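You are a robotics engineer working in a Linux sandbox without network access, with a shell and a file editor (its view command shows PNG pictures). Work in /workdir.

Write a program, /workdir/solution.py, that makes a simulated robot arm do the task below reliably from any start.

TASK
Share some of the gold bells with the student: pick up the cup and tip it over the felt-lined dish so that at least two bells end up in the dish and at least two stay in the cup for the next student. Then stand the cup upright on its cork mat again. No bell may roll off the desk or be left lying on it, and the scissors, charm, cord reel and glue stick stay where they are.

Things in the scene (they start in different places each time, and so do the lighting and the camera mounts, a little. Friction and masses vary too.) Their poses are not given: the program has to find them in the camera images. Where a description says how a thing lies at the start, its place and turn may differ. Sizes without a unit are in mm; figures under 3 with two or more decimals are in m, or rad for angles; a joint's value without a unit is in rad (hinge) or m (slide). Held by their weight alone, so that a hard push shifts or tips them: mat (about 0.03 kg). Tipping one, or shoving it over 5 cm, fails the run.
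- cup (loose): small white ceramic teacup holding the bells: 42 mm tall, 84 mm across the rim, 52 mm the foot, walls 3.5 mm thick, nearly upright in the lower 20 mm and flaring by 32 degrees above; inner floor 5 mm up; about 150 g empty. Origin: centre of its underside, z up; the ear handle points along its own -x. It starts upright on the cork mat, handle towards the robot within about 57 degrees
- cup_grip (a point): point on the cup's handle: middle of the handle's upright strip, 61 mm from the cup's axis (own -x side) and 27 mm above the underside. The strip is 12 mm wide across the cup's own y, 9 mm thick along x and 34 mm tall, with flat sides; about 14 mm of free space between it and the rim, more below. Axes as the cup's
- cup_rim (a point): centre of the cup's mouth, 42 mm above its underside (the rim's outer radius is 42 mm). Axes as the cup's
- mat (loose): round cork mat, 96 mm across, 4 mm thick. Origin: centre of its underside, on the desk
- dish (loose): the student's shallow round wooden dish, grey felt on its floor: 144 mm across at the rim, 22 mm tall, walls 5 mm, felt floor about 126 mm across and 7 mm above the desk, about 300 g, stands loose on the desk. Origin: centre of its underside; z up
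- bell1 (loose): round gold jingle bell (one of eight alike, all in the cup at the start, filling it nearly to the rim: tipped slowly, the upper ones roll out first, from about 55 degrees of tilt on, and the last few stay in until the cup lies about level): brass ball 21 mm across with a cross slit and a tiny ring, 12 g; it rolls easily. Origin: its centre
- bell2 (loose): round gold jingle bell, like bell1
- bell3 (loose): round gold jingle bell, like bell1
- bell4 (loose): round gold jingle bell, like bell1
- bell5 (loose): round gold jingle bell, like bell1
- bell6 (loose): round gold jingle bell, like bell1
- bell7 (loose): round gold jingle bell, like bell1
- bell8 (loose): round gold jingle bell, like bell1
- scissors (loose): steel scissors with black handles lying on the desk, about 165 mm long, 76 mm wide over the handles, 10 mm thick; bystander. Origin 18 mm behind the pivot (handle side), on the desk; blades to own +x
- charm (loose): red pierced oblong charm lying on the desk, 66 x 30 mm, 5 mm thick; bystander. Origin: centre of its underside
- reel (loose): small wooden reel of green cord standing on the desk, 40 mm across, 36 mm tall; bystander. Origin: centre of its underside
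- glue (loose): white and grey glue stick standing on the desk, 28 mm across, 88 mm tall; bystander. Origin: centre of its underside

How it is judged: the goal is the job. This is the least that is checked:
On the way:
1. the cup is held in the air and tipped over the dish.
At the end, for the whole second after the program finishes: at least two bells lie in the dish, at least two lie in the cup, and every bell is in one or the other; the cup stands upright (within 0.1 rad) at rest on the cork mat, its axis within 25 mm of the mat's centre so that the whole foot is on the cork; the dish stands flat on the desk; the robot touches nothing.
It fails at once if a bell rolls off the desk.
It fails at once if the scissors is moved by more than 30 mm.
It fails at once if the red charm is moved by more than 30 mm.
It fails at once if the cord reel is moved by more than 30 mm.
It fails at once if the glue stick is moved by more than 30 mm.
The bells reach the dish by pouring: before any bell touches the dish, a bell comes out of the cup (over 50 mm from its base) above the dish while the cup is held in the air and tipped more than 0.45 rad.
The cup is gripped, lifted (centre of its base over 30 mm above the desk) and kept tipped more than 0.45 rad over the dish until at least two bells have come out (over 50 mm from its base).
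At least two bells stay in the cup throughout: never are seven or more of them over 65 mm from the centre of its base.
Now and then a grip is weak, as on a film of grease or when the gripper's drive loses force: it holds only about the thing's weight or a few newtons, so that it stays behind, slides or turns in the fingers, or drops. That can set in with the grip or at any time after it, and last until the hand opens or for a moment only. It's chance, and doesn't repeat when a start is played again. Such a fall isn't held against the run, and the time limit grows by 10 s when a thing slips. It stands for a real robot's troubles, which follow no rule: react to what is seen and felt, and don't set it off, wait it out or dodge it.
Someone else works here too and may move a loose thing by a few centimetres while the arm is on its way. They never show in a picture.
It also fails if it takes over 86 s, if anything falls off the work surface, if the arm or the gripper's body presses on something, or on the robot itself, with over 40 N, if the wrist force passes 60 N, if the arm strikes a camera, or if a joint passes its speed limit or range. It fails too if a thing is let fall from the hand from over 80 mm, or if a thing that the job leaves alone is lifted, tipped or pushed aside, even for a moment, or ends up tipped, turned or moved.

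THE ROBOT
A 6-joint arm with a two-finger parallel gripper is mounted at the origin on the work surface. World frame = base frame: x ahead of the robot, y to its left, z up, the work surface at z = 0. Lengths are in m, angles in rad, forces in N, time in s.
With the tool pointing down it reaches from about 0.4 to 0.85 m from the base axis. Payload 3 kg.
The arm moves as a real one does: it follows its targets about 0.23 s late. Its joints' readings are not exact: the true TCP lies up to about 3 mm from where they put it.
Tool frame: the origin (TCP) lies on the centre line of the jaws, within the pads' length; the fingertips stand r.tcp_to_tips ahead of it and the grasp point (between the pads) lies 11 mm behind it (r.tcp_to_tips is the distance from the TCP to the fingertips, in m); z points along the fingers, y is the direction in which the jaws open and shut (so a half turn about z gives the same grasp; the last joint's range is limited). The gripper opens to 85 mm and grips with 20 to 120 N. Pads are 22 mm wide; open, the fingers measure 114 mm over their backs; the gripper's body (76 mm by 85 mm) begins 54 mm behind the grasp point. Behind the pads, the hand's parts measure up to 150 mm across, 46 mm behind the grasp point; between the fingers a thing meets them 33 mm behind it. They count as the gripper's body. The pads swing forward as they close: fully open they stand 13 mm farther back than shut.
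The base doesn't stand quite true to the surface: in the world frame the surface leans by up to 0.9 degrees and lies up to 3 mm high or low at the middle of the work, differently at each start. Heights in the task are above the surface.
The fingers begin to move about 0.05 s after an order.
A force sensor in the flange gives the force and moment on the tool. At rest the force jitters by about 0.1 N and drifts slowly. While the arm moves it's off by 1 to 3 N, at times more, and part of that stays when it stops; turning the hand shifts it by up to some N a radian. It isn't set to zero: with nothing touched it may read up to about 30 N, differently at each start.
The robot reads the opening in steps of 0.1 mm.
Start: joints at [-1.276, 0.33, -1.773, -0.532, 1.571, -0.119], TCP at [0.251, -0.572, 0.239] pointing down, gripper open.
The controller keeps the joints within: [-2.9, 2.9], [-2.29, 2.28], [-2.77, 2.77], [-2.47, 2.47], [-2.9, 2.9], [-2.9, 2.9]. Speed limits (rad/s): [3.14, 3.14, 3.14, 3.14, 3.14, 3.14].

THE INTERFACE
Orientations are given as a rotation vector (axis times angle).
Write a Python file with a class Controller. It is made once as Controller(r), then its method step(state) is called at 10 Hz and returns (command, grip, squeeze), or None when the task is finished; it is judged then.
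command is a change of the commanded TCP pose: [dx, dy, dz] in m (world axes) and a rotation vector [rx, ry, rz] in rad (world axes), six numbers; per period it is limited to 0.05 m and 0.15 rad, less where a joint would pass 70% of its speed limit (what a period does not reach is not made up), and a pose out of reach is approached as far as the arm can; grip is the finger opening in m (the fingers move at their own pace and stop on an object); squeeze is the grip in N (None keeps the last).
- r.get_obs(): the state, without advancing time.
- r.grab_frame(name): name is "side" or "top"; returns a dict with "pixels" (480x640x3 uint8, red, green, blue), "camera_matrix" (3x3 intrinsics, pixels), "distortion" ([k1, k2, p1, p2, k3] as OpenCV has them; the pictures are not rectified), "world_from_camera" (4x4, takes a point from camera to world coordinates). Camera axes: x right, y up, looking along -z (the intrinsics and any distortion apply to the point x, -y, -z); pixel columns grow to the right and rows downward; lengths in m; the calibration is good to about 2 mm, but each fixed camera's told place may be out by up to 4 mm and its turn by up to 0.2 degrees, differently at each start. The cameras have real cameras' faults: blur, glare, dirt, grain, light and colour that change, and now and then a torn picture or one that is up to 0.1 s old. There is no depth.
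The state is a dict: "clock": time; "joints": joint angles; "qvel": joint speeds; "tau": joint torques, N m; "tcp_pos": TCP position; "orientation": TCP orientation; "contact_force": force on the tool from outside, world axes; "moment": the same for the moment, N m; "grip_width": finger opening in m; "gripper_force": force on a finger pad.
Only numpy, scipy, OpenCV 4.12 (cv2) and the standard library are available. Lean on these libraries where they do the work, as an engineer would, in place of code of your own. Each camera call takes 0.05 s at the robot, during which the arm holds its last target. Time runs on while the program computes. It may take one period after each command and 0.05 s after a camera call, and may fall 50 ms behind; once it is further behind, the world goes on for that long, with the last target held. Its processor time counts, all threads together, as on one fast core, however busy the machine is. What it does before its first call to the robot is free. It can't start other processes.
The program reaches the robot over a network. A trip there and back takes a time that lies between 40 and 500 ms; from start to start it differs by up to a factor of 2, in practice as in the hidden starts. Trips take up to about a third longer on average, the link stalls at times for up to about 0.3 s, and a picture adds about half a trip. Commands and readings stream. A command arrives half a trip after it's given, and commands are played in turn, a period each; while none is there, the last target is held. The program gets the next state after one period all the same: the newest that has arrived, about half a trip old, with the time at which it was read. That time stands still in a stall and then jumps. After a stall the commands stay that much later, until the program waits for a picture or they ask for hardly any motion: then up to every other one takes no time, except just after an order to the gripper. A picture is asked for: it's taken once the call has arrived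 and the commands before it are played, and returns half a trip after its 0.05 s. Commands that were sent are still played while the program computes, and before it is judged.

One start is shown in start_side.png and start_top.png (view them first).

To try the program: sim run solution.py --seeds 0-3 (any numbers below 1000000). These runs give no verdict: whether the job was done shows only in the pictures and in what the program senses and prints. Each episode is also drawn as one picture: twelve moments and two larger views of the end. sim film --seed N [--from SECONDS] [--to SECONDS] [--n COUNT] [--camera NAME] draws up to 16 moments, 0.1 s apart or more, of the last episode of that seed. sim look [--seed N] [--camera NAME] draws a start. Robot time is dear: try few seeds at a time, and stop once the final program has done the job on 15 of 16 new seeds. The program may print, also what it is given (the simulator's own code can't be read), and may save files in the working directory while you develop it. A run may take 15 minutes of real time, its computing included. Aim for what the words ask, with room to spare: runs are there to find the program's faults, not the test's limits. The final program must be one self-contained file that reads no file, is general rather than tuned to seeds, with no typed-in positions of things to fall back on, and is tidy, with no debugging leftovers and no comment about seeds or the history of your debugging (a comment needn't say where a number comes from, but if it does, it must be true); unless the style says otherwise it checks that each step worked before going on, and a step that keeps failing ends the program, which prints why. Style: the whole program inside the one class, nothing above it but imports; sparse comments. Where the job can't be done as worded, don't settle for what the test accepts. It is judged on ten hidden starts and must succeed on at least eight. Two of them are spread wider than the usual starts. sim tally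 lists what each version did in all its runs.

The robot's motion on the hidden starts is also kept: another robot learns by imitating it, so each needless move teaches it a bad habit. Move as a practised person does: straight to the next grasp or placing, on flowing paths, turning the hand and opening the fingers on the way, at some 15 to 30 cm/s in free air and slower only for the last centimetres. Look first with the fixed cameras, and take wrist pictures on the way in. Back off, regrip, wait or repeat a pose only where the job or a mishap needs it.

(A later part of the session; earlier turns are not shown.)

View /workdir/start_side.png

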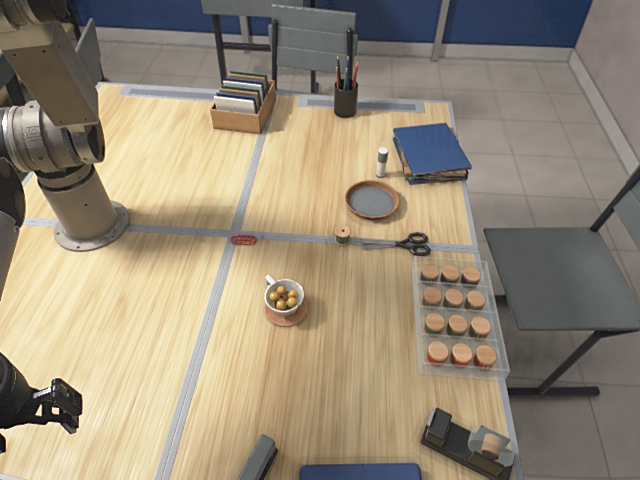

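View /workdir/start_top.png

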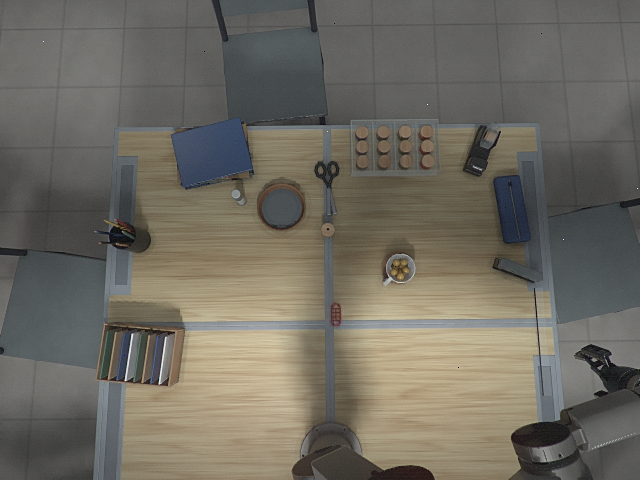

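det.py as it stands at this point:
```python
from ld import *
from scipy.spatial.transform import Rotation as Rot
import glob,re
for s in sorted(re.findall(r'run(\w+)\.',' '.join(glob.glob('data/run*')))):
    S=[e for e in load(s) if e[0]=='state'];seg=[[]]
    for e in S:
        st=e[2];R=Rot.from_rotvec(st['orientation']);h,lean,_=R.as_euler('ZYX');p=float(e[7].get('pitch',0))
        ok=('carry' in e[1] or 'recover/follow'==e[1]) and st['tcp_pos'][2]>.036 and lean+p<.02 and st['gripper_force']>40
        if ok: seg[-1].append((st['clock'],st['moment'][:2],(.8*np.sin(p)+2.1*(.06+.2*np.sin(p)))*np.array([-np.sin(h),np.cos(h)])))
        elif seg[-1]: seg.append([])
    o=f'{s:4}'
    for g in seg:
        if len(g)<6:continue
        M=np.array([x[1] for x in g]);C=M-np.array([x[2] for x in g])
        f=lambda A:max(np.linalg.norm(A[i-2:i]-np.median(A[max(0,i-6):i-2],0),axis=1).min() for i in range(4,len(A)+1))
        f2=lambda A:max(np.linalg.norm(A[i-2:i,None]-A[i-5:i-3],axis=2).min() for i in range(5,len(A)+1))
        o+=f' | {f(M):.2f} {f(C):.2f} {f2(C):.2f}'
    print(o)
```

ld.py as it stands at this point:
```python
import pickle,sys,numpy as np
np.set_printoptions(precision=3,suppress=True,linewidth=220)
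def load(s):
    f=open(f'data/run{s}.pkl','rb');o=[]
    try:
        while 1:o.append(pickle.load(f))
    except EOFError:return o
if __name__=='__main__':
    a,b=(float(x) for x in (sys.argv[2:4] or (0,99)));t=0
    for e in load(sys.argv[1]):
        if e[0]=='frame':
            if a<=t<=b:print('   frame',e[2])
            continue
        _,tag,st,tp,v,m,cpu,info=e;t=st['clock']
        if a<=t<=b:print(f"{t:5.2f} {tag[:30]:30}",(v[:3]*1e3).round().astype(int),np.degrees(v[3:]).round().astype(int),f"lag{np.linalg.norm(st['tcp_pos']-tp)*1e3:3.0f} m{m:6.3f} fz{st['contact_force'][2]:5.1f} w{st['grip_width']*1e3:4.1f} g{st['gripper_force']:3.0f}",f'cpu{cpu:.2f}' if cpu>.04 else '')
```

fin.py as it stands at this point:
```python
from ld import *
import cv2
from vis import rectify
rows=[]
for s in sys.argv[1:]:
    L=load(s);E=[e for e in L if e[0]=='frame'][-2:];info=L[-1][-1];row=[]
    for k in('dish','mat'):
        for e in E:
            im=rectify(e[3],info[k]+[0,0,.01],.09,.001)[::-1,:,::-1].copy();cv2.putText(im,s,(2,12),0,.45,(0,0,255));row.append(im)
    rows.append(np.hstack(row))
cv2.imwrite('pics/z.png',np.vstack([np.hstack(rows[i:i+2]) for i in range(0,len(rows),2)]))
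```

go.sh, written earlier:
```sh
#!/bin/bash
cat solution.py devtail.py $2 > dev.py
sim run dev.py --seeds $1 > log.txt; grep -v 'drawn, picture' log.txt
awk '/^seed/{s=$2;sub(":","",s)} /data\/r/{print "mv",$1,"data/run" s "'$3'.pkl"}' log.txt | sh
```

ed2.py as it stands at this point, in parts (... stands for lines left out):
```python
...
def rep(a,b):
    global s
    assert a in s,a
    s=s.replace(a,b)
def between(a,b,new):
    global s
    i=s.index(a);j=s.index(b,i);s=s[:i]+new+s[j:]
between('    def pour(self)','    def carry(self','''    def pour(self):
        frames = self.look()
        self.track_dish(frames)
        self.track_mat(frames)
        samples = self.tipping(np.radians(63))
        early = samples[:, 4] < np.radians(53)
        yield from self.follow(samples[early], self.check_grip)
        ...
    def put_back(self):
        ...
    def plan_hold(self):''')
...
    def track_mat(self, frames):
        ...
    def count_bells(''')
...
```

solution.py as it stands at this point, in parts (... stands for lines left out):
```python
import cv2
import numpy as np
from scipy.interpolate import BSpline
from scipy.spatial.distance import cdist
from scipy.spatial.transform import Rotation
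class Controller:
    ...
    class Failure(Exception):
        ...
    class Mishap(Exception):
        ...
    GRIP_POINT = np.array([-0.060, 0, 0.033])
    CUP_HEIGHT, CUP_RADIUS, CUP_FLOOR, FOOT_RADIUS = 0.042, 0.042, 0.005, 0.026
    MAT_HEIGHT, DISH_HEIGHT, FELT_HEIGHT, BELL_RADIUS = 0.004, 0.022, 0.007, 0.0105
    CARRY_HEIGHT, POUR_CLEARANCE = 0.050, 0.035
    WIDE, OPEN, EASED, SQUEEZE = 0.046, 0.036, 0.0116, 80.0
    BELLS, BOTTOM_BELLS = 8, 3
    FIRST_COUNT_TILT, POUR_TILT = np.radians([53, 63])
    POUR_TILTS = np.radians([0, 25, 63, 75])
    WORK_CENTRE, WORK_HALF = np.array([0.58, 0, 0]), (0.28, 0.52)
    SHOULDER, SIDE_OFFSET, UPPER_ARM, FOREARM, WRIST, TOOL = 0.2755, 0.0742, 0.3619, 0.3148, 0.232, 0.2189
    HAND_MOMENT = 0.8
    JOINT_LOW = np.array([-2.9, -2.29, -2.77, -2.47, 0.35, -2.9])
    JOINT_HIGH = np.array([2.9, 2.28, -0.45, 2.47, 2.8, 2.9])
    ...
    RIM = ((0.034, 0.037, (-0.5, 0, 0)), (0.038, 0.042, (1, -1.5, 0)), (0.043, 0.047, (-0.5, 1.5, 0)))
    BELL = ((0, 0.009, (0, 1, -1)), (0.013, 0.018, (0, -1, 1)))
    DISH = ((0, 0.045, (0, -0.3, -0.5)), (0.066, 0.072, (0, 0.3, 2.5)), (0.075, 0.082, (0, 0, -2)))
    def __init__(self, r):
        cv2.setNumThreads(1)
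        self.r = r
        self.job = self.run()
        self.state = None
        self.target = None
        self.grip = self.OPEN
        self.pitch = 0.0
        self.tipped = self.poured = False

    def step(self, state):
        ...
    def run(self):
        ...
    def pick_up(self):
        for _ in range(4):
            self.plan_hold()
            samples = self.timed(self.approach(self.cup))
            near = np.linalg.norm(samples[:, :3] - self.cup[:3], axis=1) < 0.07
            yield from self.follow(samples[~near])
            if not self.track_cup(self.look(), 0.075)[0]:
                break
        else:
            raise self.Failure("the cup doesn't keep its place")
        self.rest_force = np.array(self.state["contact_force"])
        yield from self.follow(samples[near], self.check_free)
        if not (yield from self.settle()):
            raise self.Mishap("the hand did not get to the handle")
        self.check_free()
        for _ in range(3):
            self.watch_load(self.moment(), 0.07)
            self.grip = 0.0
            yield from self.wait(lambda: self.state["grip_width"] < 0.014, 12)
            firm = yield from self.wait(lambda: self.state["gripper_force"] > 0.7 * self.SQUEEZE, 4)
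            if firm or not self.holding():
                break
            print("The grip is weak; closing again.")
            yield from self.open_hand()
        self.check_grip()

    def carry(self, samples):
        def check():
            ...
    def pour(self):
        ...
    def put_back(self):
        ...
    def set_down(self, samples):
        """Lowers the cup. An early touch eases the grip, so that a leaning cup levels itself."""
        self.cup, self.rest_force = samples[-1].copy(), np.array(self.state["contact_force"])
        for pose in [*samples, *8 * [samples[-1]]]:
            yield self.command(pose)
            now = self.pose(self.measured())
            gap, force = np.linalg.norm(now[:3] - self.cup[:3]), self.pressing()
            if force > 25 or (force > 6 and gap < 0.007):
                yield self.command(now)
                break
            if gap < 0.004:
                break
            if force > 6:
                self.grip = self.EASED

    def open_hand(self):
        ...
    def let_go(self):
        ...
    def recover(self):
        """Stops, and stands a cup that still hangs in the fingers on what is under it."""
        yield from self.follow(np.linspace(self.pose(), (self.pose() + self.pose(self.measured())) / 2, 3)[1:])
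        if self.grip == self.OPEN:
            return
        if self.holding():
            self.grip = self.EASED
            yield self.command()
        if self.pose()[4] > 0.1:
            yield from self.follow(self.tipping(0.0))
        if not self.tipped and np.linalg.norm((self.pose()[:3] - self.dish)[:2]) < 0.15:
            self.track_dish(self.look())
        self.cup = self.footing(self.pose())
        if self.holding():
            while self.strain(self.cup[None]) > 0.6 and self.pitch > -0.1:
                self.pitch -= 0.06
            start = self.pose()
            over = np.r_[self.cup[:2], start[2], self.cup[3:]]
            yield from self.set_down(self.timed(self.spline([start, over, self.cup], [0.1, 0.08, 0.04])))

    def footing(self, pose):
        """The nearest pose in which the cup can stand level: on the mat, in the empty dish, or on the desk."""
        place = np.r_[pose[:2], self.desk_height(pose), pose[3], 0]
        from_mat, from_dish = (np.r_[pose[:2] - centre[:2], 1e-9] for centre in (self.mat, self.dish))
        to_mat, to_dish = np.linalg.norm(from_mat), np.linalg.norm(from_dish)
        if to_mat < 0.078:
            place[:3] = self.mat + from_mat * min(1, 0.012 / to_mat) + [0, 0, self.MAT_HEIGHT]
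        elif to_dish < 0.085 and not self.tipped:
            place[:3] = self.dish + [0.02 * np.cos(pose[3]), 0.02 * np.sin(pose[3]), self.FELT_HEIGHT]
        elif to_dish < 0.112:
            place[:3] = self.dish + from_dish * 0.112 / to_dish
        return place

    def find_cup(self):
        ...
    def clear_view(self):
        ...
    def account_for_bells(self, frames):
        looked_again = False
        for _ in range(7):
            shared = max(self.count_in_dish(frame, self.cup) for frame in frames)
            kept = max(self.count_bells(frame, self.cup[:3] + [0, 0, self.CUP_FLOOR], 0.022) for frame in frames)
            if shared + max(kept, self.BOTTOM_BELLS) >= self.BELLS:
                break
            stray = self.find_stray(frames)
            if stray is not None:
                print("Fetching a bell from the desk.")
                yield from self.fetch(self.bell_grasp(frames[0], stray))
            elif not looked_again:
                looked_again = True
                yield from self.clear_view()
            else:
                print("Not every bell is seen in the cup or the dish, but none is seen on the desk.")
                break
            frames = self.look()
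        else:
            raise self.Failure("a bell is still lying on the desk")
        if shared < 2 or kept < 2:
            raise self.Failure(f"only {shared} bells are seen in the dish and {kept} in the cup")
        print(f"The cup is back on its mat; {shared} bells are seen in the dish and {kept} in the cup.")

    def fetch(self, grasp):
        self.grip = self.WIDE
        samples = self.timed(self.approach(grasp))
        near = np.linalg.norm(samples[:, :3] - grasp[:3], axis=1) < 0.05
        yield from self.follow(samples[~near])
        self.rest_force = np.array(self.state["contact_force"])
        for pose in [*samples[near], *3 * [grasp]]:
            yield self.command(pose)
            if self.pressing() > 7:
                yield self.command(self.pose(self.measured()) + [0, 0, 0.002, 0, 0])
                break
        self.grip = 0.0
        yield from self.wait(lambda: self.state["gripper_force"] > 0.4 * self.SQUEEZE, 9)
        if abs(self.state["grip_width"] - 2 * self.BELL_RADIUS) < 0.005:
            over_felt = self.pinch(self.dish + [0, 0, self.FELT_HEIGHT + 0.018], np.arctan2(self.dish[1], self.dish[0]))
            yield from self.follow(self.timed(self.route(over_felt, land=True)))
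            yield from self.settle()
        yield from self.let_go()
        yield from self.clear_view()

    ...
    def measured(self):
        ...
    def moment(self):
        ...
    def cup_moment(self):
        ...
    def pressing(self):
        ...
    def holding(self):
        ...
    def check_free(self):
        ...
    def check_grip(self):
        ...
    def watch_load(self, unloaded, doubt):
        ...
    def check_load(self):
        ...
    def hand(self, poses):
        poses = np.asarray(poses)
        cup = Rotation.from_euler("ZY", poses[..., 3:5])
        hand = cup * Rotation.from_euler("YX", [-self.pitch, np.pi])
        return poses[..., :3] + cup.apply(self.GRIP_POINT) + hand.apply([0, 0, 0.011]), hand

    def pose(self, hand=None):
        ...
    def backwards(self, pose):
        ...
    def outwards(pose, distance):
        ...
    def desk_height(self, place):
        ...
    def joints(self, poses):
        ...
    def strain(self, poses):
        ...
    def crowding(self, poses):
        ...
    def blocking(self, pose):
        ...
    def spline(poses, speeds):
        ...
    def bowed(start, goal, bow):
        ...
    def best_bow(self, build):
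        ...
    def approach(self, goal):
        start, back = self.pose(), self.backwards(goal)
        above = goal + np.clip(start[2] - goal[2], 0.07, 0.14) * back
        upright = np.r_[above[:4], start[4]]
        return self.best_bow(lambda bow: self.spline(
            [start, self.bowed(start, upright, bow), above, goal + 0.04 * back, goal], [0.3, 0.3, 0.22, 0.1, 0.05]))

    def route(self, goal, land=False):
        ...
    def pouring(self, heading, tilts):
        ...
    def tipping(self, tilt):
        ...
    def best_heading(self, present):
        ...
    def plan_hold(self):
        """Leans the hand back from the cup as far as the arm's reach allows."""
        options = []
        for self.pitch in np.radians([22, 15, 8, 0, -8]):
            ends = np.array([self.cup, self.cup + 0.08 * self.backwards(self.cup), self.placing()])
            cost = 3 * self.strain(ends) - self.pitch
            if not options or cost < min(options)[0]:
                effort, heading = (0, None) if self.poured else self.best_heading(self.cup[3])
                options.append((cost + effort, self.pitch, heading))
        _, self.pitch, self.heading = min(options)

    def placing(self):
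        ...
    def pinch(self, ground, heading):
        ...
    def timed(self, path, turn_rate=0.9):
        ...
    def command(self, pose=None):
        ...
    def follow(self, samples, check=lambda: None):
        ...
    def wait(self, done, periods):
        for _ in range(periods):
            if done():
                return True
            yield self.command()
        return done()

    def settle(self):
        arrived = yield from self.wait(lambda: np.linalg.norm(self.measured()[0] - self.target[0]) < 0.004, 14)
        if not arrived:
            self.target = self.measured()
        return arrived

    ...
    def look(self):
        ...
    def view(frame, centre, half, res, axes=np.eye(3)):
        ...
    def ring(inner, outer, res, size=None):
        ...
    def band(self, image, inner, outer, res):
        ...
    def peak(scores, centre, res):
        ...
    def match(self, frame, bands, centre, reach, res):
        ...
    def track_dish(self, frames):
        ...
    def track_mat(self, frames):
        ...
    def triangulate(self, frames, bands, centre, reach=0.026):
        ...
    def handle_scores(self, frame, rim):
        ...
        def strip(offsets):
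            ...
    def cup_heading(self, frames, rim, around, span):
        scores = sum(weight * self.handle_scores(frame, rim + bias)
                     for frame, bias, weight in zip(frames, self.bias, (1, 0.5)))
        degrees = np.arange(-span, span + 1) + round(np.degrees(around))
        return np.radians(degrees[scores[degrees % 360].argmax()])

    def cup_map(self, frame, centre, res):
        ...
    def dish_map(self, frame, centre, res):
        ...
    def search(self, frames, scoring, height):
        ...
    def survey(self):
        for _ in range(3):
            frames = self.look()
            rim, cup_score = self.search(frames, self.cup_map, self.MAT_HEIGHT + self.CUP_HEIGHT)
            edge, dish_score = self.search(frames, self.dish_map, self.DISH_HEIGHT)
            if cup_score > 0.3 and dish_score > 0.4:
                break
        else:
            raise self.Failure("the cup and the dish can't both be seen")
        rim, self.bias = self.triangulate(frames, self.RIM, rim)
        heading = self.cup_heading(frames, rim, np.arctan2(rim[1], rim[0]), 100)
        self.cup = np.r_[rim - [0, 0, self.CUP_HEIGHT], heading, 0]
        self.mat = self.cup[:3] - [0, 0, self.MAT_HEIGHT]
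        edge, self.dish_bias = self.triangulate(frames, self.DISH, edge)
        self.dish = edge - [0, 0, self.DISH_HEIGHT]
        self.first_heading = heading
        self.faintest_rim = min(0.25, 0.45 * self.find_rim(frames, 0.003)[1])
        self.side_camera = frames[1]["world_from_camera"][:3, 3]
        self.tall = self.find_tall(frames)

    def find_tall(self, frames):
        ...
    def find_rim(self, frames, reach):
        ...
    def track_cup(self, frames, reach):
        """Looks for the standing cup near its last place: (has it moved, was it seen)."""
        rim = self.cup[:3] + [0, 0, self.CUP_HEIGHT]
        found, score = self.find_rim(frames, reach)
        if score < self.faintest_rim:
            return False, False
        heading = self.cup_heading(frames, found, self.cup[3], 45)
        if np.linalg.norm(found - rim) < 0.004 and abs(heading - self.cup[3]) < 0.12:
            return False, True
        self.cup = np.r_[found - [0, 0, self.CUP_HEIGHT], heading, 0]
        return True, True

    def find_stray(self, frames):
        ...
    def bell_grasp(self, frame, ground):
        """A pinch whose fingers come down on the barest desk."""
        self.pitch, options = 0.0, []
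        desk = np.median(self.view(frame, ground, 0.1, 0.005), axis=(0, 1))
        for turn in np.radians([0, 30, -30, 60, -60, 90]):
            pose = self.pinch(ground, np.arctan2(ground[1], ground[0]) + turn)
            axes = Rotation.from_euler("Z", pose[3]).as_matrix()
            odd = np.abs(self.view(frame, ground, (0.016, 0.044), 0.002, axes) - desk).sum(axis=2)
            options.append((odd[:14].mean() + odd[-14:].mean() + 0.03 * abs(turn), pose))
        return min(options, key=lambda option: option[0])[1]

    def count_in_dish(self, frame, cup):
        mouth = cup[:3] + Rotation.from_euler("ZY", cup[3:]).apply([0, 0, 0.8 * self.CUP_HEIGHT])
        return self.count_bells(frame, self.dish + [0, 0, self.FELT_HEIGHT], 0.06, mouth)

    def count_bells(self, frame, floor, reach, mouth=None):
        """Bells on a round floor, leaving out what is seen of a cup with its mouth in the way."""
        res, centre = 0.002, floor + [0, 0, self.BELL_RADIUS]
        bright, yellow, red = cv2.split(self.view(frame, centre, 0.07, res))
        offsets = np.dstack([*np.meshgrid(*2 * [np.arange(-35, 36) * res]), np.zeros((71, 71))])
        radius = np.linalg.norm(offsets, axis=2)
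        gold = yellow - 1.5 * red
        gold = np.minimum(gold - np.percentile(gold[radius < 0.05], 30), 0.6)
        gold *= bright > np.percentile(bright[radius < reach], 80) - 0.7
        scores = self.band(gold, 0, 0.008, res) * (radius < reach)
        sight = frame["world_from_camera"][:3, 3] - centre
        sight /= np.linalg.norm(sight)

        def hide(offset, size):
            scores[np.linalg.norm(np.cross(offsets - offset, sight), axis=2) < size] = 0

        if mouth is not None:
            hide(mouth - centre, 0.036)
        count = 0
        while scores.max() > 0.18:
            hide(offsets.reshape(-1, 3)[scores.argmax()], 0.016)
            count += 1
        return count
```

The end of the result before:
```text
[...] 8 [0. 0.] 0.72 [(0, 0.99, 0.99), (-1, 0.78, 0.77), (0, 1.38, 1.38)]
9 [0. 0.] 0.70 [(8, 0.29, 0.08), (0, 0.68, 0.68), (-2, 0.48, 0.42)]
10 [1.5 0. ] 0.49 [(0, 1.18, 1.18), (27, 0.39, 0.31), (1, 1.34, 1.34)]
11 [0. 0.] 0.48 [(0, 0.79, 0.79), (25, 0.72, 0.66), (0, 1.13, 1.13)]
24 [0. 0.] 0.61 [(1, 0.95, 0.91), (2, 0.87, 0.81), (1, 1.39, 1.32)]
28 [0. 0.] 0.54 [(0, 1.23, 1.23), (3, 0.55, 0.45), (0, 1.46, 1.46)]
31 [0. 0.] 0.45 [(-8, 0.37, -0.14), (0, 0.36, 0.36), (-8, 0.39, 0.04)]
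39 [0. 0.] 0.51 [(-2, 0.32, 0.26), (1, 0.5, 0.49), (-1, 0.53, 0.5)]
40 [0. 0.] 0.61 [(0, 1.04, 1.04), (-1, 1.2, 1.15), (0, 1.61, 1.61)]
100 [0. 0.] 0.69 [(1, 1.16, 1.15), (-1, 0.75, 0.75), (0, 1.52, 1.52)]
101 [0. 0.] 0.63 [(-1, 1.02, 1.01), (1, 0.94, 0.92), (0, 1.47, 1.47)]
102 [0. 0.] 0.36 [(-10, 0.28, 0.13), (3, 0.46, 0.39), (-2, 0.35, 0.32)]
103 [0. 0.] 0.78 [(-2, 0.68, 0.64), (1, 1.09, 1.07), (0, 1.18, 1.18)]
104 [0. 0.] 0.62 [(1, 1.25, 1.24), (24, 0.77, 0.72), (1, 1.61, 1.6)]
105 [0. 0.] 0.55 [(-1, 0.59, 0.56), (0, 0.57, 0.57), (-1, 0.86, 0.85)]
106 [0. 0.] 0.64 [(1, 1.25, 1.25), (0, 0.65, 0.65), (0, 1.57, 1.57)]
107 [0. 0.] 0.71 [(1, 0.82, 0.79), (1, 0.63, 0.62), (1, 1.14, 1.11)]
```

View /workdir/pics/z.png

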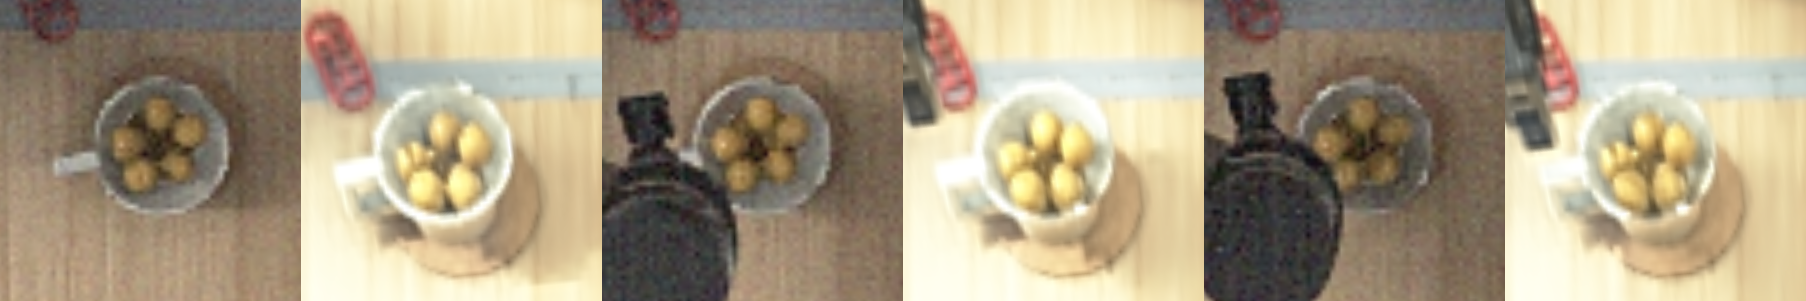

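```bash
cd /workdir; cat > ed9.py <<'E'
exec(open('ed2.py').read().split("between('    def pour")[0])
rep('''        return np.radians(degrees[scores[degrees % 360].argmax()])
''','''        scores = scores[degrees % 360]
        return np.radians(degrees[scores.argmax()]), scores.max()
''')
rep("np.arctan2(rim[1], rim[0]), 100)","np.arctan2(rim[1], rim[0]), 100)[0]")
between("        heading = self.cup_heading(frames, found","        self.cup = np.r_[found",'''        shifted = np.linalg.norm(found - rim) > 0.004
        heading, clearness = self.cup_heading(frames, found, self.cup[3], 45)
        if clearness < (0.55 if shifted else 0.8):  # the hand hides the handle
            heading = self.cup[3]
        if not shifted and abs(heading - self.cup[3]) < 0.12:
            return False, True
''')
rep("def count_bells(self, frame, floor, reach, mouth=None):","def count_bells(self, frame, floor, reach, faintest, mouth=None):")
rep("scores.max() > 0.18","scores.max() > faintest")
rep("self.FELT_HEIGHT], 0.06, mouth)","self.FELT_HEIGHT], 0.06, 0.18, mouth)")
rep("kept = max(self.count_bells(frame, self.cup[:3] + [0, 0, self.CUP_FLOOR], 0.022) for frame in frames)","kept = max(self.count_in_cup(frame) for frame in frames)")
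rep("    def count_in_dish(",'''    def count_in_cup(self, frame):
        return self.count_bells(frame, self.cup[:3] + [0, 0, self.CUP_FLOOR], 0.022, 0.13)

    def count_in_dish(''')
open('solution.py','w').write(s)
E
python3 ed9.py; awk 'length>120' solution.py; sim run solution.py --seeds 200-207 | tee f1.txt
```

```text
seed 200: ran (17.71 s, 0.07 s of it while the program computed)
  peaks (forces smoothed over 0.04 s; joint_speed as a share of its limit): {'wrist_N': 5.75, 'joint_speed': 0.43}
  printed:
    The cup is back on its mat; 5 bells are seen in the dish and 3 in the cup.
seed 201: ran (19.71 s, 0.08 s of it while the program computed)
  peaks (forces smoothed over 0.04 s; joint_speed as a share of its limit): {'wrist_N': 5.2, 'joint_speed': 0.54}
  printed:
    The cup is back on its mat; 5 bells are seen in the dish and 3 in the cup.
seed 202: ran (19.79 s, 0.1 s of it while the program computed)
  peaks (forces smoothed over 0.04 s; joint_speed as a share of its limit): {'wrist_N': 3.89, 'joint_speed': 0.46}
  printed:
    The cup is back on its mat; 5 bells are seen in the dish and 3 in the cup.
seed 203: ran (18.72 s, 0.09 s of it while the program computed)
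  peaks (forces smoothed over 0.04 s; joint_speed as a share of its limit): {'wrist_N': 3.24, 'joint_speed': 0.38}; upsets: ['dish was moved 23 mm at 2.9 s']
  printed:
    The cup is back on its mat; 5 bells are seen in the dish and 3 in the cup.
seed 204: ran (18.61 s, 0.07 s of it while the program computed)
  peaks (forces smoothed over 0.04 s; joint_speed as a share of its limit): {'wrist_N': 2.75, 'joint_speed': 0.45}
  printed:
    The cup is back on its mat; 5 bells are seen in the dish and 3 in the cup.
seed 205: ran (17.52 s, 0.09 s of it while the program computed)
  peaks (forces smoothed over 0.04 s; joint_speed as a share of its limit): {'wrist_N': 18.68, 'joint_speed': 0.53}; upsets: ['dish was moved 21 mm at 7.5 s']
  printed:
    The cup is back on its mat; 5 bells are seen in the dish and 2 in the cup.
seed 206: ran (20.95 s, 0.08 s of it while the program computed)
  peaks (forces smoothed over 0.04 s; joint_speed as a share of its limit): {'wrist_N': 4.28, 'joint_speed': 0.27}; upsets: ['dish was moved 22 mm at 8.4 s']
  printed:
    The cup is back on its mat; 5 bells are seen in the dish and 3 in the cup.
seed 207: ran (17.83 s, 0.1 s of it while the program computed)
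  peaks (forces smoothed over 0.04 s; joint_speed as a share of its limit): {'wrist_N': 8.09, 'joint_speed': 0.46}; upsets: ['dish was moved 16 mm at 2.8 s']
  printed:
    The cup is back on its mat; 5 bells are seen in the dish and 3 in the cup.
seed 200 drawn, picture: /workdir/pics/film_85_200.png
seed 201 drawn, picture: /workdir/pics/film_85_201.png
seed 202 drawn, picture: /workdir/pics/film_85_202.png
seed 203 drawn, picture: /workdir/pics/film_85_203.png
seed 204 drawn, picture: /workdir/pics/film_85_204.png
seed 205 drawn, picture: /workdir/pics/film_85_205.png
seed 206 drawn, picture: /workdir/pics/film_85_206.png
seed 207 drawn, picture: /workdir/pics/film_85_207.png
8 run
```

```bash
cd /workdir; sim run solution.py --seeds 208-215 | grep -v drawn | tee f2.txt; sim film --seed 205 --from 6.6 --to 15.6 --n 16 --camera side
```

View /workdir/pics/film_85_205.png

```text
seed 208: ran (16.31 s, 0.07 s of it while the program computed)
  peaks (forces smoothed over 0.04 s; joint_speed as a share of its limit): {'wrist_N': 2.9, 'joint_speed': 0.33}
  printed:
    The cup is back on its mat; 5 bells are seen in the dish and 3 in the cup.
seed 209: stopped at 24.26 s: the force at the wrist passed 60 N (24.26 s, 0.09 s of it while the program computed)
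  peaks (forces smoothed over 0.04 s; joint_speed as a share of its limit): {'wrist_N': 60.27, 'joint_speed': 0.39}
  printed:
    Letting go to grip anew: the cup has turned in the fingers
    Letting go to grip anew: the hand did not get to the handle
    Letting go to grip anew: the fingers ran into something
    Letting go to grip anew: the fingers ran into something
seed 210: ran (23.18 s, 0.08 s of it while the program computed)
  peaks (forces smoothed over 0.04 s; joint_speed as a share of its limit): {'wrist_N': 9.23, 'joint_speed': 0.53}; upsets: ['dish was moved 23 mm at 12.0 s']
  printed:
    Letting go to grip anew: the grip is weak
    The cup is back on its mat; 5 bells are seen in the dish and 3 in the cup.
seed 211: ran (18.89 s, 0.08 s of it while the program computed)
  peaks (forces smoothed over 0.04 s; joint_speed as a share of its limit): {'wrist_N': 4.66, 'joint_speed': 0.38}; upsets: ['dish was moved 22 mm at 7.1 s']
  printed:
    The cup is back on its mat; 5 bells are seen in the dish and 2 in the cup.
seed 212: ran (17.89 s, 0.13 s of it while the program computed)
  peaks (forces smoothed over 0.04 s; joint_speed as a share of its limit): {'wrist_N': 5.32, 'joint_speed': 0.5}
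  printed:
    The cup is back on its mat; 5 bells are seen in the dish and 3 in the cup.
seed 213: ran (17.87 s, 0.13 s of it while the program computed)
  peaks (forces smoothed over 0.04 s; joint_speed as a share of its limit): {'wrist_N': 3.97, 'joint_speed': 0.36}
  printed:
    The cup is back on its mat; 5 bells are seen in the dish and 3 in the cup.
seed 214: ran (19.71 s, 0.09 s of it while the program computed)
  peaks (forces smoothed over 0.04 s; joint_speed as a share of its limit): {'wrist_N': 9.36, 'joint_speed': 0.27}; upsets: ['dish was moved 24 mm at 2.1 s']
  printed:
    The cup is back on its mat; 5 bells are seen in the dish and 3 in the cup.
seed 215: ran (19.35 s, 0.07 s of it while the program computed)
  peaks (forces smoothed over 0.04 s; joint_speed as a share of its limit): {'wrist_N': 3.34, 'joint_speed': 0.53}; upsets: ['dish was moved 25 mm at 7.7 s']
  printed:
    The cup is back on its mat; 5 bells are seen in the dish and 3 in the cup.
8 run
picture: /workdir/pics/part_1_205.png
```

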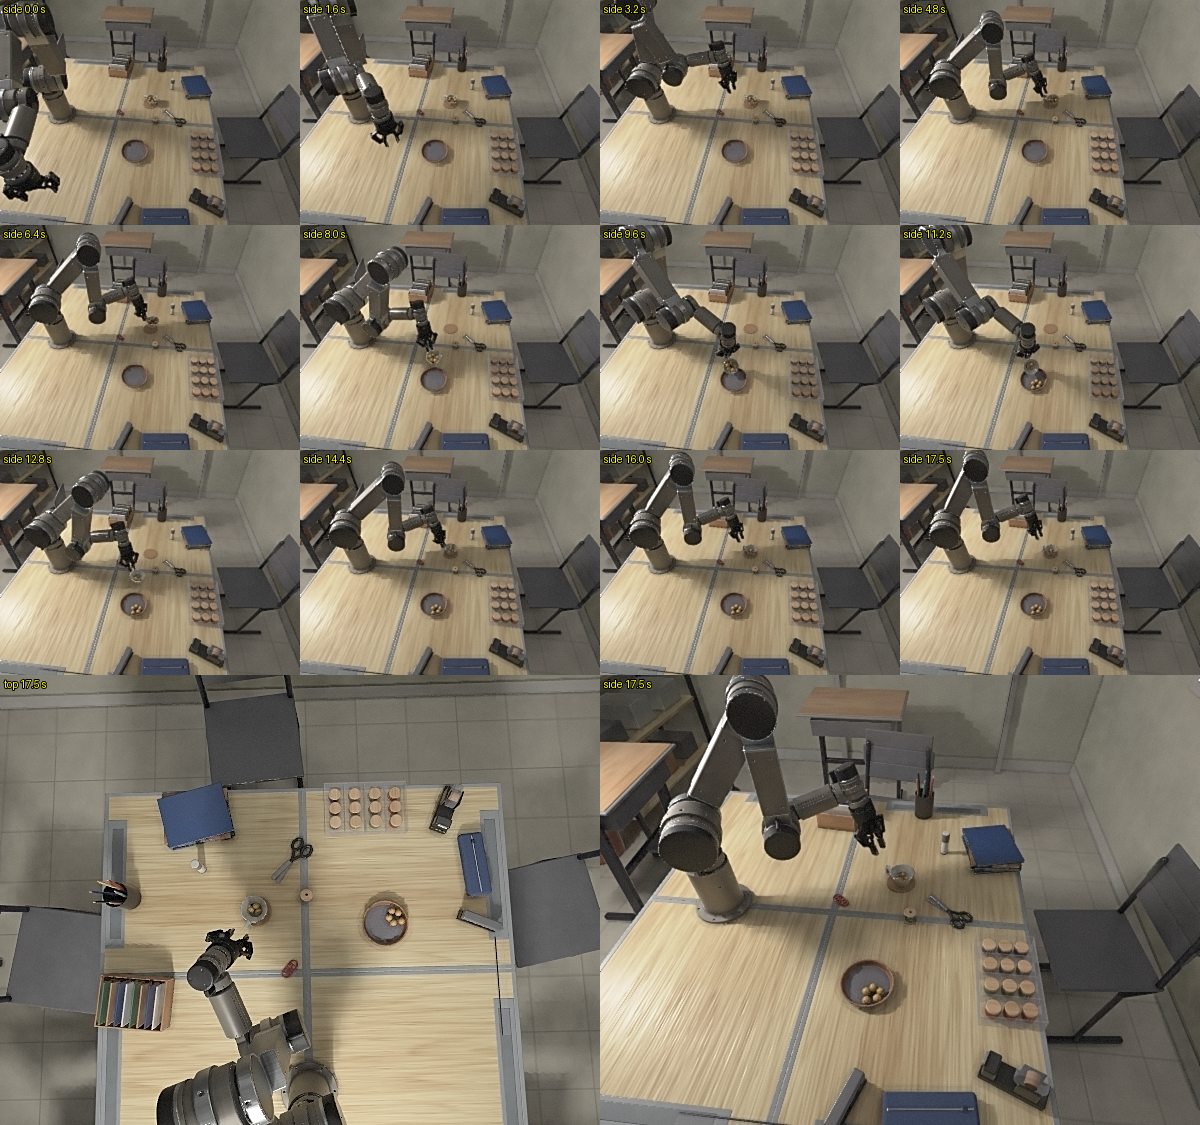

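```bash
cd /workdir; ls pics/*209*; cp pics/film_*_209.png pics/z.png; sim film --seed 209 --from 5.5 --to 14.5 --n 16 --camera side
```

View /workdir/pics/z.png

```text
pics/film_93_209.png
picture: /workdir/pics/part_2_209.png
```

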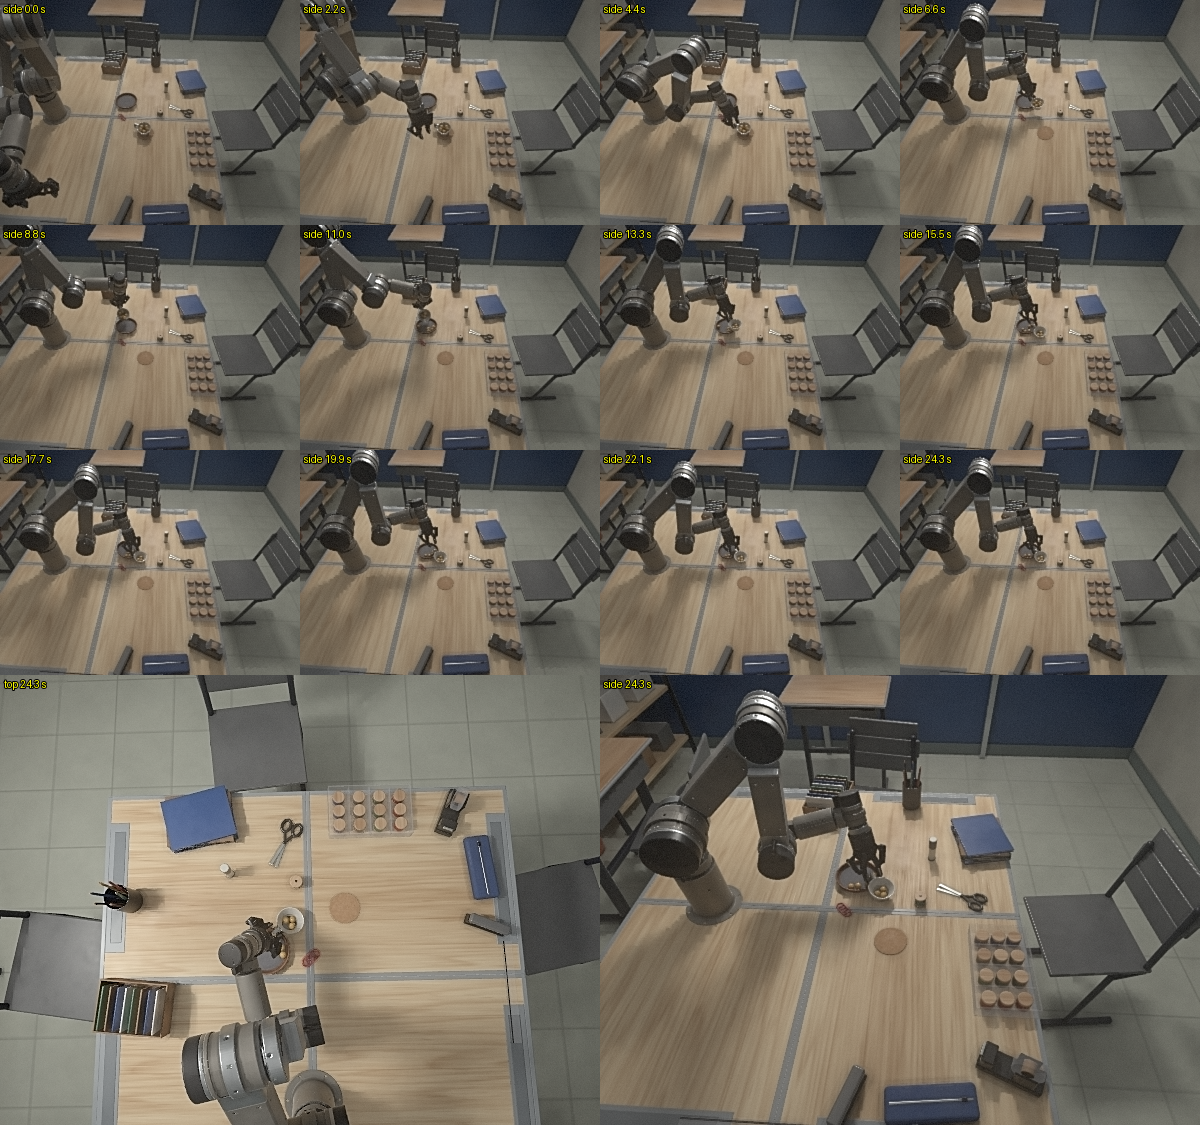

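```bash
cd /workdir; cat > ed10.py <<'E'
exec(open('ed2.py').read().split("between('    def pour")[0])
rep('''        elif to_dish < 0.112:
            place[:3] = self.dish + from_dish * 0.112 / to_dish
        return place
''','''        else:
            while min(self.dish_distances(place)) < 0.115:
                place[:2] += 0.004 * from_dish[:2] / to_dish
        return place

    def dish_distances(self, pose):
        """From the dish's axis to the cup and to its handle."""
        handle = pose[:3] + Rotation.from_euler("Z", pose[3]).apply(self.GRIP_POINT)
        return cdist([pose[:2], handle[:2]], [self.dish[:2]])[:, 0]
''')
rep("np.r_[pose[:2] - centre[:2], 1e-9]","np.r_[pose[:2] - centre[:2] + 1e-9, 0]")
rep("return poses[..., :3] + cup.apply(self.GRIP_POINT) +","return poses[..., :3] + cup.apply(self.GRIP_POINT + [0, 0, self.higher]) +")
rep("        self.pitch = 0.0\n        self.tipped = self.poured = False\n","        self.pitch = self.higher = 0.0\n        self.tipped = self.poured = self.wary = self.bumped = False\n")
rep("self.pitch, options = 0.0, []","self.pitch, self.higher, options = 0.0, 0.0, []")
rep('''        """Leans the hand back from the cup as far as the arm's reach allows."""
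''','''        """Leans the hand back as far as the arm's reach allows, and grips high if something lies under the handle."""
        by_wall = abs(self.dish_distances(self.cup)[1] - 0.068) < 0.04
        self.higher = 0.014 if self.bumped or by_wall else 0.0
''')
rep('''        upright = np.r_[above[:4], start[4]]
''','''        upright = np.r_[above[:4], start[4]]
        speeds = [0.3, 0.3, 0.15, 0.04, 0.02] if self.wary else [0.3, 0.3, 0.22, 0.1, 0.05]
''')
rep("goal], [0.3, 0.3, 0.22, 0.1, 0.05]))","goal], speeds))")
rep('''        yield from self.follow(np.linspace(self.pose(), (self.pose() + self.pose(self.measured())) / 2, 3)[1:])
        if self.grip == self.OPEN:
            return
''','''        now = self.pose(self.measured())
        if self.grip == self.OPEN:
            self.bumped = self.wary = True
            yield from self.follow(np.linspace(self.pose(), now + 0.005 * self.backwards(now), 3)[1:])
            return
        yield from self.follow(np.linspace(self.pose(), (self.pose() + now) / 2, 3)[1:])
''')
rep('''        self.cup = self.footing(self.pose())
''','''        self.cup = self.footing(self.pose())
        self.wary = np.linalg.norm((self.cup[:3] - self.mat)[:2]) > 0.02
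''')
rep('''        self.grip = self.WIDE
''','''        self.grip, self.wary = self.WIDE, True
''')
rep('''        if not (yield from self.settle()):
            raise self.Mishap("the hand did not get to the handle")
        self.check_free()
''','''        if not (yield from self.settle(self.check_free)):
            raise self.Mishap("the hand did not get to the handle")
''')
between('    def settle','        if not arrived','''    def settle(self, check=lambda: None):
        arrived = yield from self.wait(
            lambda: check() or np.linalg.norm(self.measured()[0] - self.target[0]) < 0.004, 14)
''')
open('solution.py','w').write(s)
E
python3 ed10.py; ./go.sh 209; python3 det.py | grep ^209; python3 ld.py 209 11.5 14.5 | head -40
```

```text
seed 209: ran (36.31 s, 0.07 s of it while the program computed)
  peaks (forces smoothed over 0.04 s; joint_speed as a share of its limit): {'wrist_N': 6.12, 'joint_speed': 0.39}
  printed:
    data/r19414_25033.pkl
    Letting go to grip anew: the cup has turned in the fingers
    The cup is back on its mat; 21 bells are seen in the dish and 3 in the cup.
    {'cup': [0.565, -0.114, 0.007, -0.471, 0.0], 'dish': [0.424, 0.124, 0.003], 'mat': [0.563, -0.118, 0.004], 'pitch': 0.384}
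1 run
209  | 0.14 0.11 0.09 | 0.14 0.12 0.14 | 0.16 0.12 0.08
11.52 pour/follow                    [396 176  53] [-60  12] lag 17 m 0.000 fz-24.2 w10.5 g 79 
11.62 pour/follow                    [397 173  53] [-60   7] lag 16 m 0.000 fz-25.1 w10.5 g 79 
11.72 pour/follow                    [398 171  53] [-60   4] lag 15 m 0.000 fz-25.1 w10.5 g 79 
11.82 pour/follow                    [399 169  53] [-60   1] lag 13 m 0.000 fz-25.1 w10.5 g 79 
11.92 pour/follow                    [400 169  53] [-60   0] lag 10 m 0.000 fz-24.7 w10.5 g 79 
12.02 put_back/carry/follow          [404 165  53] [-59   0] lag  7 m 0.000 fz-25.5 w10.5 g 79 
12.12 put_back/carry/follow          [413 156  53] [-58   0] lag 17 m 0.000 fz-25.6 w10.5 g 79 
12.22 put_back/carry/follow          [426 143  53] [-56   0] lag 34 m 0.000 fz-25.7 w10.5 g 79 
12.32 put_back/carry/follow          [443 126  53] [-54   0] lag 54 m 0.000 fz-26.7 w10.5 g 79 
12.42 put_back/carry/follow          [460 108  53] [-52   0] lag 72 m 0.000 fz-27.0 w10.5 g 79 
12.52 put_back/carry/follow          [476  90  53] [-49   0] lag 82 m 0.000 fz-26.3 w10.5 g 79 
12.62 put_back/carry/follow          [491  72  53] [-47   0] lag 87 m 0.000 fz-27.9 w10.5 g 79 
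12.72 put_back/carry/follow          [504  53  53] [-45   0] lag 88 m 0.000 fz-26.8 w10.5 g 79 
12.82 recover/follow                 [495  66  53] [-46   0] lag 49 m 0.000 fz-27.5 w10.5 g 79 
12.92 recover/follow                 [485  79  53] [-48   0] lag  9 m 0.000 fz-25.9 w10.5 g 79 
13.02 recover                        [485  79  53] [-48   0] lag  8 m 0.000 fz-25.8 w10.5 g 79 
13.12 recover/set_down               [487  77  53] [-48   0] lag  8 m 0.000 fz-25.7 w11.0 g 53 
13.22 recover/set_down               [490  74  53] [-48   0] lag  3 m 0.000 fz-25.5 w11.7 g 18 
13.32 recover/set_down               [496  70  53] [-48   0] lag  8 m 0.000 fz-26.4 w11.7 g 18 
13.42 recover/set_down               [503  65  52] [-48   0] lag 18 m 0.000 fz-26.3 w11.7 g 18 
13.52 recover/set_down               [510  59  52] [-48   0] lag 27 m 0.000 fz-26.0 w11.7 g 18 
13.62 recover/set_down               [517  54  50] [-48   0] lag 32 m 0.000 fz-26.0 w11.7 g 18 
13.72 recover/set_down               [524  49  49] [-48   0] lag 32 m 0.000 fz-26.5 w11.7 g 18 
13.82 recover/set_down               [530  44  47] [-48   0] lag 31 m 0.000 fz-25.6 w11.7 g 18 
13.92 recover/set_down               [536  40  45] [-48   0] lag 30 m 0.000 fz-25.2 w11.7 g 18 
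14.02 recover/set_down               [542  36  42] [-48   0] lag 29 m 0.000 fz-25.3 w11.7 g 18 
14.12 recover/set_down               [547  32  39] [-48   0] lag 28 m 0.000 fz-26.6 w11.7 g 18 
14.22 recover/set_down               [551  28  36] [-48   0] lag 27 m 0.000 fz-25.5 w11.7 g 18 
14.32 recover/set_down               [555  25  32] [-48   0] lag 25 m 0.000 fz-24.5 w11.7 g 18 
14.42 recover/set_down               [558  23  27] [-48   0] lag 24 m 0.000 fz-25.6 w11.7 g 18
```

```bash
cd /workdir; python3 fin.py 209 209; python3 - <<'E'
from ld import *
from scipy.spatial.transform import Rotation as Rot
last=''
for e in load('209'):
    if e[0]!='state':continue
    st=e[2]
    if 11.7<st['clock']<13.7 or 5.5<st['clock']<7.5: print(round(st['clock'],2),e[1][:12],st['moment'],st['contact_force'].round(1),st['joints'].round(2))
    if e[1]!=last: print('   ',round(st['clock'],1),e[1],e[4]);last=e[1]
E
```

View /workdir/pics/z.png

```text
    0.0 pick_up/follow [ 0.274 -0.607  0.196 -1.15   0.385]
    4.3 pick_up/settle/wait [ 0.557 -0.108  0.008 -0.471 -0.   ]
    4.5 pick_up/wait [ 0.557 -0.108  0.008 -0.471 -0.   ]
    4.8 carry/follow [ 0.557 -0.108  0.009 -0.471 -0.   ]
5.51 carry/follow [-0.461  1.12   0.118] [-11.   -4.5 -26.3] [-0.28  1.   -2.43 -2.24  1.5   0.19]
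5.61 carry/follow [-0.392  1.106  0.14 ] [ -8.8  -2.9 -25.1] [-0.27  0.96 -2.45 -2.22  1.49  0.2 ]
5.71 carry/follow [-0.365  1.09   0.137] [ -9.8  -1.9 -25.8] [-0.25  0.94 -2.47 -2.21  1.48  0.23]
5.81 carry/follow [-0.303  1.13   0.131] [ -8.6  -3.1 -26.7] [-0.22  0.92 -2.49 -2.21  1.46  0.28]
5.91 carry/follow [-0.265  1.106  0.133] [ -9.3  -2.2 -25.8] [-0.19  0.91 -2.51 -2.21  1.45  0.32]
6.01 carry/follow [-0.268  1.142  0.114] [-11.8  -1.6 -27.4] [-0.16  0.9  -2.52 -2.21  1.43  0.38]
6.11 carry/follow [-0.236  1.161  0.092] [ -9.4  -4.  -27.3] [-0.12  0.89 -2.53 -2.19  1.4   0.44]
6.21 carry/follow [-0.183  1.155  0.103] [ -8.8  -2.  -26.4] [-0.07  0.87 -2.53 -2.16  1.38  0.52]
6.31 carry/follow [-0.122  1.127  0.083] [ -8.7  -2.2 -29.9] [-0.02  0.85 -2.53 -2.13  1.35  0.6 ]
6.41 carry/follow [-0.066  1.129  0.087] [ -9.2  -2.7 -29.1] [ 0.04  0.83 -2.53 -2.08  1.33  0.69]
6.51 carry/follow [-0.035  1.139  0.093] [ -7.6  -2.3 -26.9] [ 0.1   0.8  -2.54 -2.04  1.3   0.78]
6.61 carry/follow [0.023 1.146 0.067] [ -8.4  -3.  -25.8] [ 0.15  0.77 -2.54 -1.99  1.28  0.88]
6.71 carry/follow [0.083 1.139 0.052] [ -9.   -2.3 -27.6] [ 0.21  0.74 -2.55 -1.93  1.26  0.97]
6.81 carry/follow [0.116 1.168 0.053] [ -8.2  -1.7 -27.6] [ 0.26  0.71 -2.56 -1.88  1.24  1.07]
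6.91 carry/follow [0.179 1.141 0.02 ] [ -8.7  -3.4 -27.5] [ 0.31  0.67 -2.56 -1.81  1.22  1.17]
7.01 carry/follow [0.215 1.15  0.011] [ -9.7  -2.2 -27.9] [ 0.36  0.63 -2.57 -1.75  1.21  1.26]
7.11 carry/follow [0.279 1.151 0.011] [ -7.9  -2.6 -25.6] [ 0.41  0.59 -2.57 -1.68  1.2   1.35]
7.21 pour/follow [ 0.321  1.147 -0.002] [ -8.   -0.1 -27.3] [ 0.46  0.56 -2.57 -1.61  1.2   1.43]
    7.2 pour/follow [ 0.397  0.169  0.053 -1.047  0.02 ]
    10.1 pour/wait [ 0.392  0.181  0.061 -1.047  1.1  ]
    10.3 pour/follow [ 0.392  0.182  0.061 -1.047  1.078]
11.72 pour/follow [ 0.051  0.931 -0.032] [ -9.2  -1.6 -25.1] [ 0.36  0.33 -2.56 -1.32  1.55  1.41]
11.82 pour/follow [ 0.129  0.967 -0.017] [ -8.4  -0.5 -25.1] [ 0.41  0.37 -2.56 -1.36  1.46  1.46]
11.92 pour/follow [ 0.196  0.985 -0.028] [ -7.6  -0.6 -24.7] [ 0.45  0.4  -2.56 -1.4   1.38  1.5 ]
12.02 put_back/car [ 0.255  1.037 -0.029] [ -8.6  -1.9 -25.5] [ 0.48  0.43 -2.56 -1.42  1.31  1.53]
    12.0 put_back/carry/follow [ 0.404  0.165  0.053 -1.037  0.   ]
12.12 put_back/car [ 0.304  1.031 -0.041] [ -8.5  -2.8 -25.6] [ 0.51  0.46 -2.56 -1.44  1.26  1.56]
12.22 put_back/car [ 0.335  1.084 -0.042] [ -9.3  -1.7 -25.7] [ 0.52  0.48 -2.56 -1.46  1.23  1.57]
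12.32 put_back/car [ 0.252  1.08  -0.024] [ -8.5  -2.1 -26.7] [ 0.52  0.49 -2.56 -1.48  1.21  1.57]
12.42 put_back/car [ 0.342  1.106 -0.007] [ -9.1  -1.5 -27. ] [ 0.51  0.51 -2.56 -1.52  1.2   1.53]
12.52 put_back/car [0.299 1.129 0.008] [-10.2   0.7 -26.3] [ 0.48  0.54 -2.56 -1.57  1.2   1.47]
12.62 put_back/car [0.25  1.091 0.026] [ -9.   -0.7 -27.9] [ 0.44  0.58 -2.56 -1.64  1.2   1.39]
12.72 put_back/car [0.165 1.069 0.032] [ -9.8  -0.4 -26.8] [ 0.39  0.62 -2.56 -1.71  1.2   1.3 ]
12.82 recover/foll [0.134 1.11  0.04 ] [-11.2  -1.2 -27.5] [ 0.34  0.66 -2.56 -1.78  1.21  1.2 ]
    12.8 recover/follow [ 0.495  0.066  0.053 -0.807 -0.   ]
12.92 recover/foll [0.051 1.072 0.075] [ -8.    0.1 -25.9] [ 0.28  0.7  -2.55 -1.84  1.22  1.1 ]
13.02 recover [-0.085  1.009  0.068] [ -6.7  -2.1 -25.8] [ 0.24  0.72 -2.55 -1.89  1.23  1.03]
    13.0 recover [ 0.485  0.079  0.053 -0.833 -0.   ]
13.12 recover/set_ [0.107 1.116 0.087] [ -8.6  -0.6 -25.7] [ 0.24  0.73 -2.55 -1.9   1.24  1.02]
    13.1 recover/set_down [ 0.487  0.077  0.053 -0.833 -0.   ]
13.22 recover/set_ [0.032 1.103 0.055] [ -8.4  -1.  -25.5] [ 0.24  0.73 -2.55 -1.9   1.24  1.03]
13.32 recover/set_ [0.068 1.136 0.06 ] [ -9.2  -1.5 -26.4] [ 0.25  0.72 -2.55 -1.89  1.24  1.04]
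13.42 recover/set_ [0.091 1.111 0.057] [ -9.3  -1.3 -26.3] [ 0.25  0.72 -2.55 -1.89  1.24  1.05]
13.52 recover/set_ [0.047 1.093 0.066] [ -8.   -1.1 -26. ] [ 0.25  0.72 -2.55 -1.88  1.24  1.05]
13.62 recover/set_ [0.082 1.127 0.048] [ -9.7  -0.7 -26. ] [ 0.24  0.72 -2.54 -1.88  1.24  1.04]
    15.3 let_go/open_hand/wait [ 0.564  0.018  0.003 -0.833  0.   ]
    15.5 let_go/follow [ 0.564  0.019  0.005 -0.833  0.   ]
    16.4 pick_up/follow [ 0.546  0.039  0.072 -0.833  0.   ]
    19.0 pick_up/wait [ 0.564  0.018  0.003 -0.833  0.   ]
    19.3 put_back/carry/follow [ 0.564  0.018  0.005 -0.833  0.   ]
    20.8 put_back/set_down [ 0.565 -0.114  0.034 -0.478  0.   ]
    21.8 let_go/open_hand/wait [ 0.565 -0.116  0.007 -0.471 -0.   ]
    22.0 let_go/follow [ 0.564 -0.116  0.009 -0.471  0.   ]
    22.9 pick_up/follow [ 0.54  -0.104  0.075 -0.471 -0.   ]
    25.4 pick_up/wait [ 0.565 -0.116  0.007 -0.471 -0.   ]
    25.7 put_back/carry/follow [ 0.565 -0.116  0.008 -0.471  0.   ]
    26.7 put_back/set_down [ 0.567 -0.158  0.032 -0.471 -0.   ]
    27.7 let_go/open_hand/wait [ 0.567 -0.158  0.007 -0.471 -0.   ]
    27.9 let_go/follow [ 0.566 -0.158  0.009 -0.471  0.   ]
    28.8 pick_up/follow [ 0.542 -0.146  0.075 -0.471 -0.   ]
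    31.4 pick_up/wait [ 0.567 -0.158  0.007 -0.471 -0.   ]
    31.7 put_back/carry/follow [ 0.567 -0.158  0.008 -0.471  0.   ]
    32.7 put_back/set_down [ 0.565 -0.115  0.032 -0.471 -0.   ]
    33.7 let_go/open_hand/wait [ 0.565 -0.114  0.007 -0.471 -0.   ]
    33.9 let_go/follow [ 0.564 -0.114  0.009 -0.471  0.   ]
    34.8  [ 0.538 -0.101  0.081 -0.471  0.   ]
```

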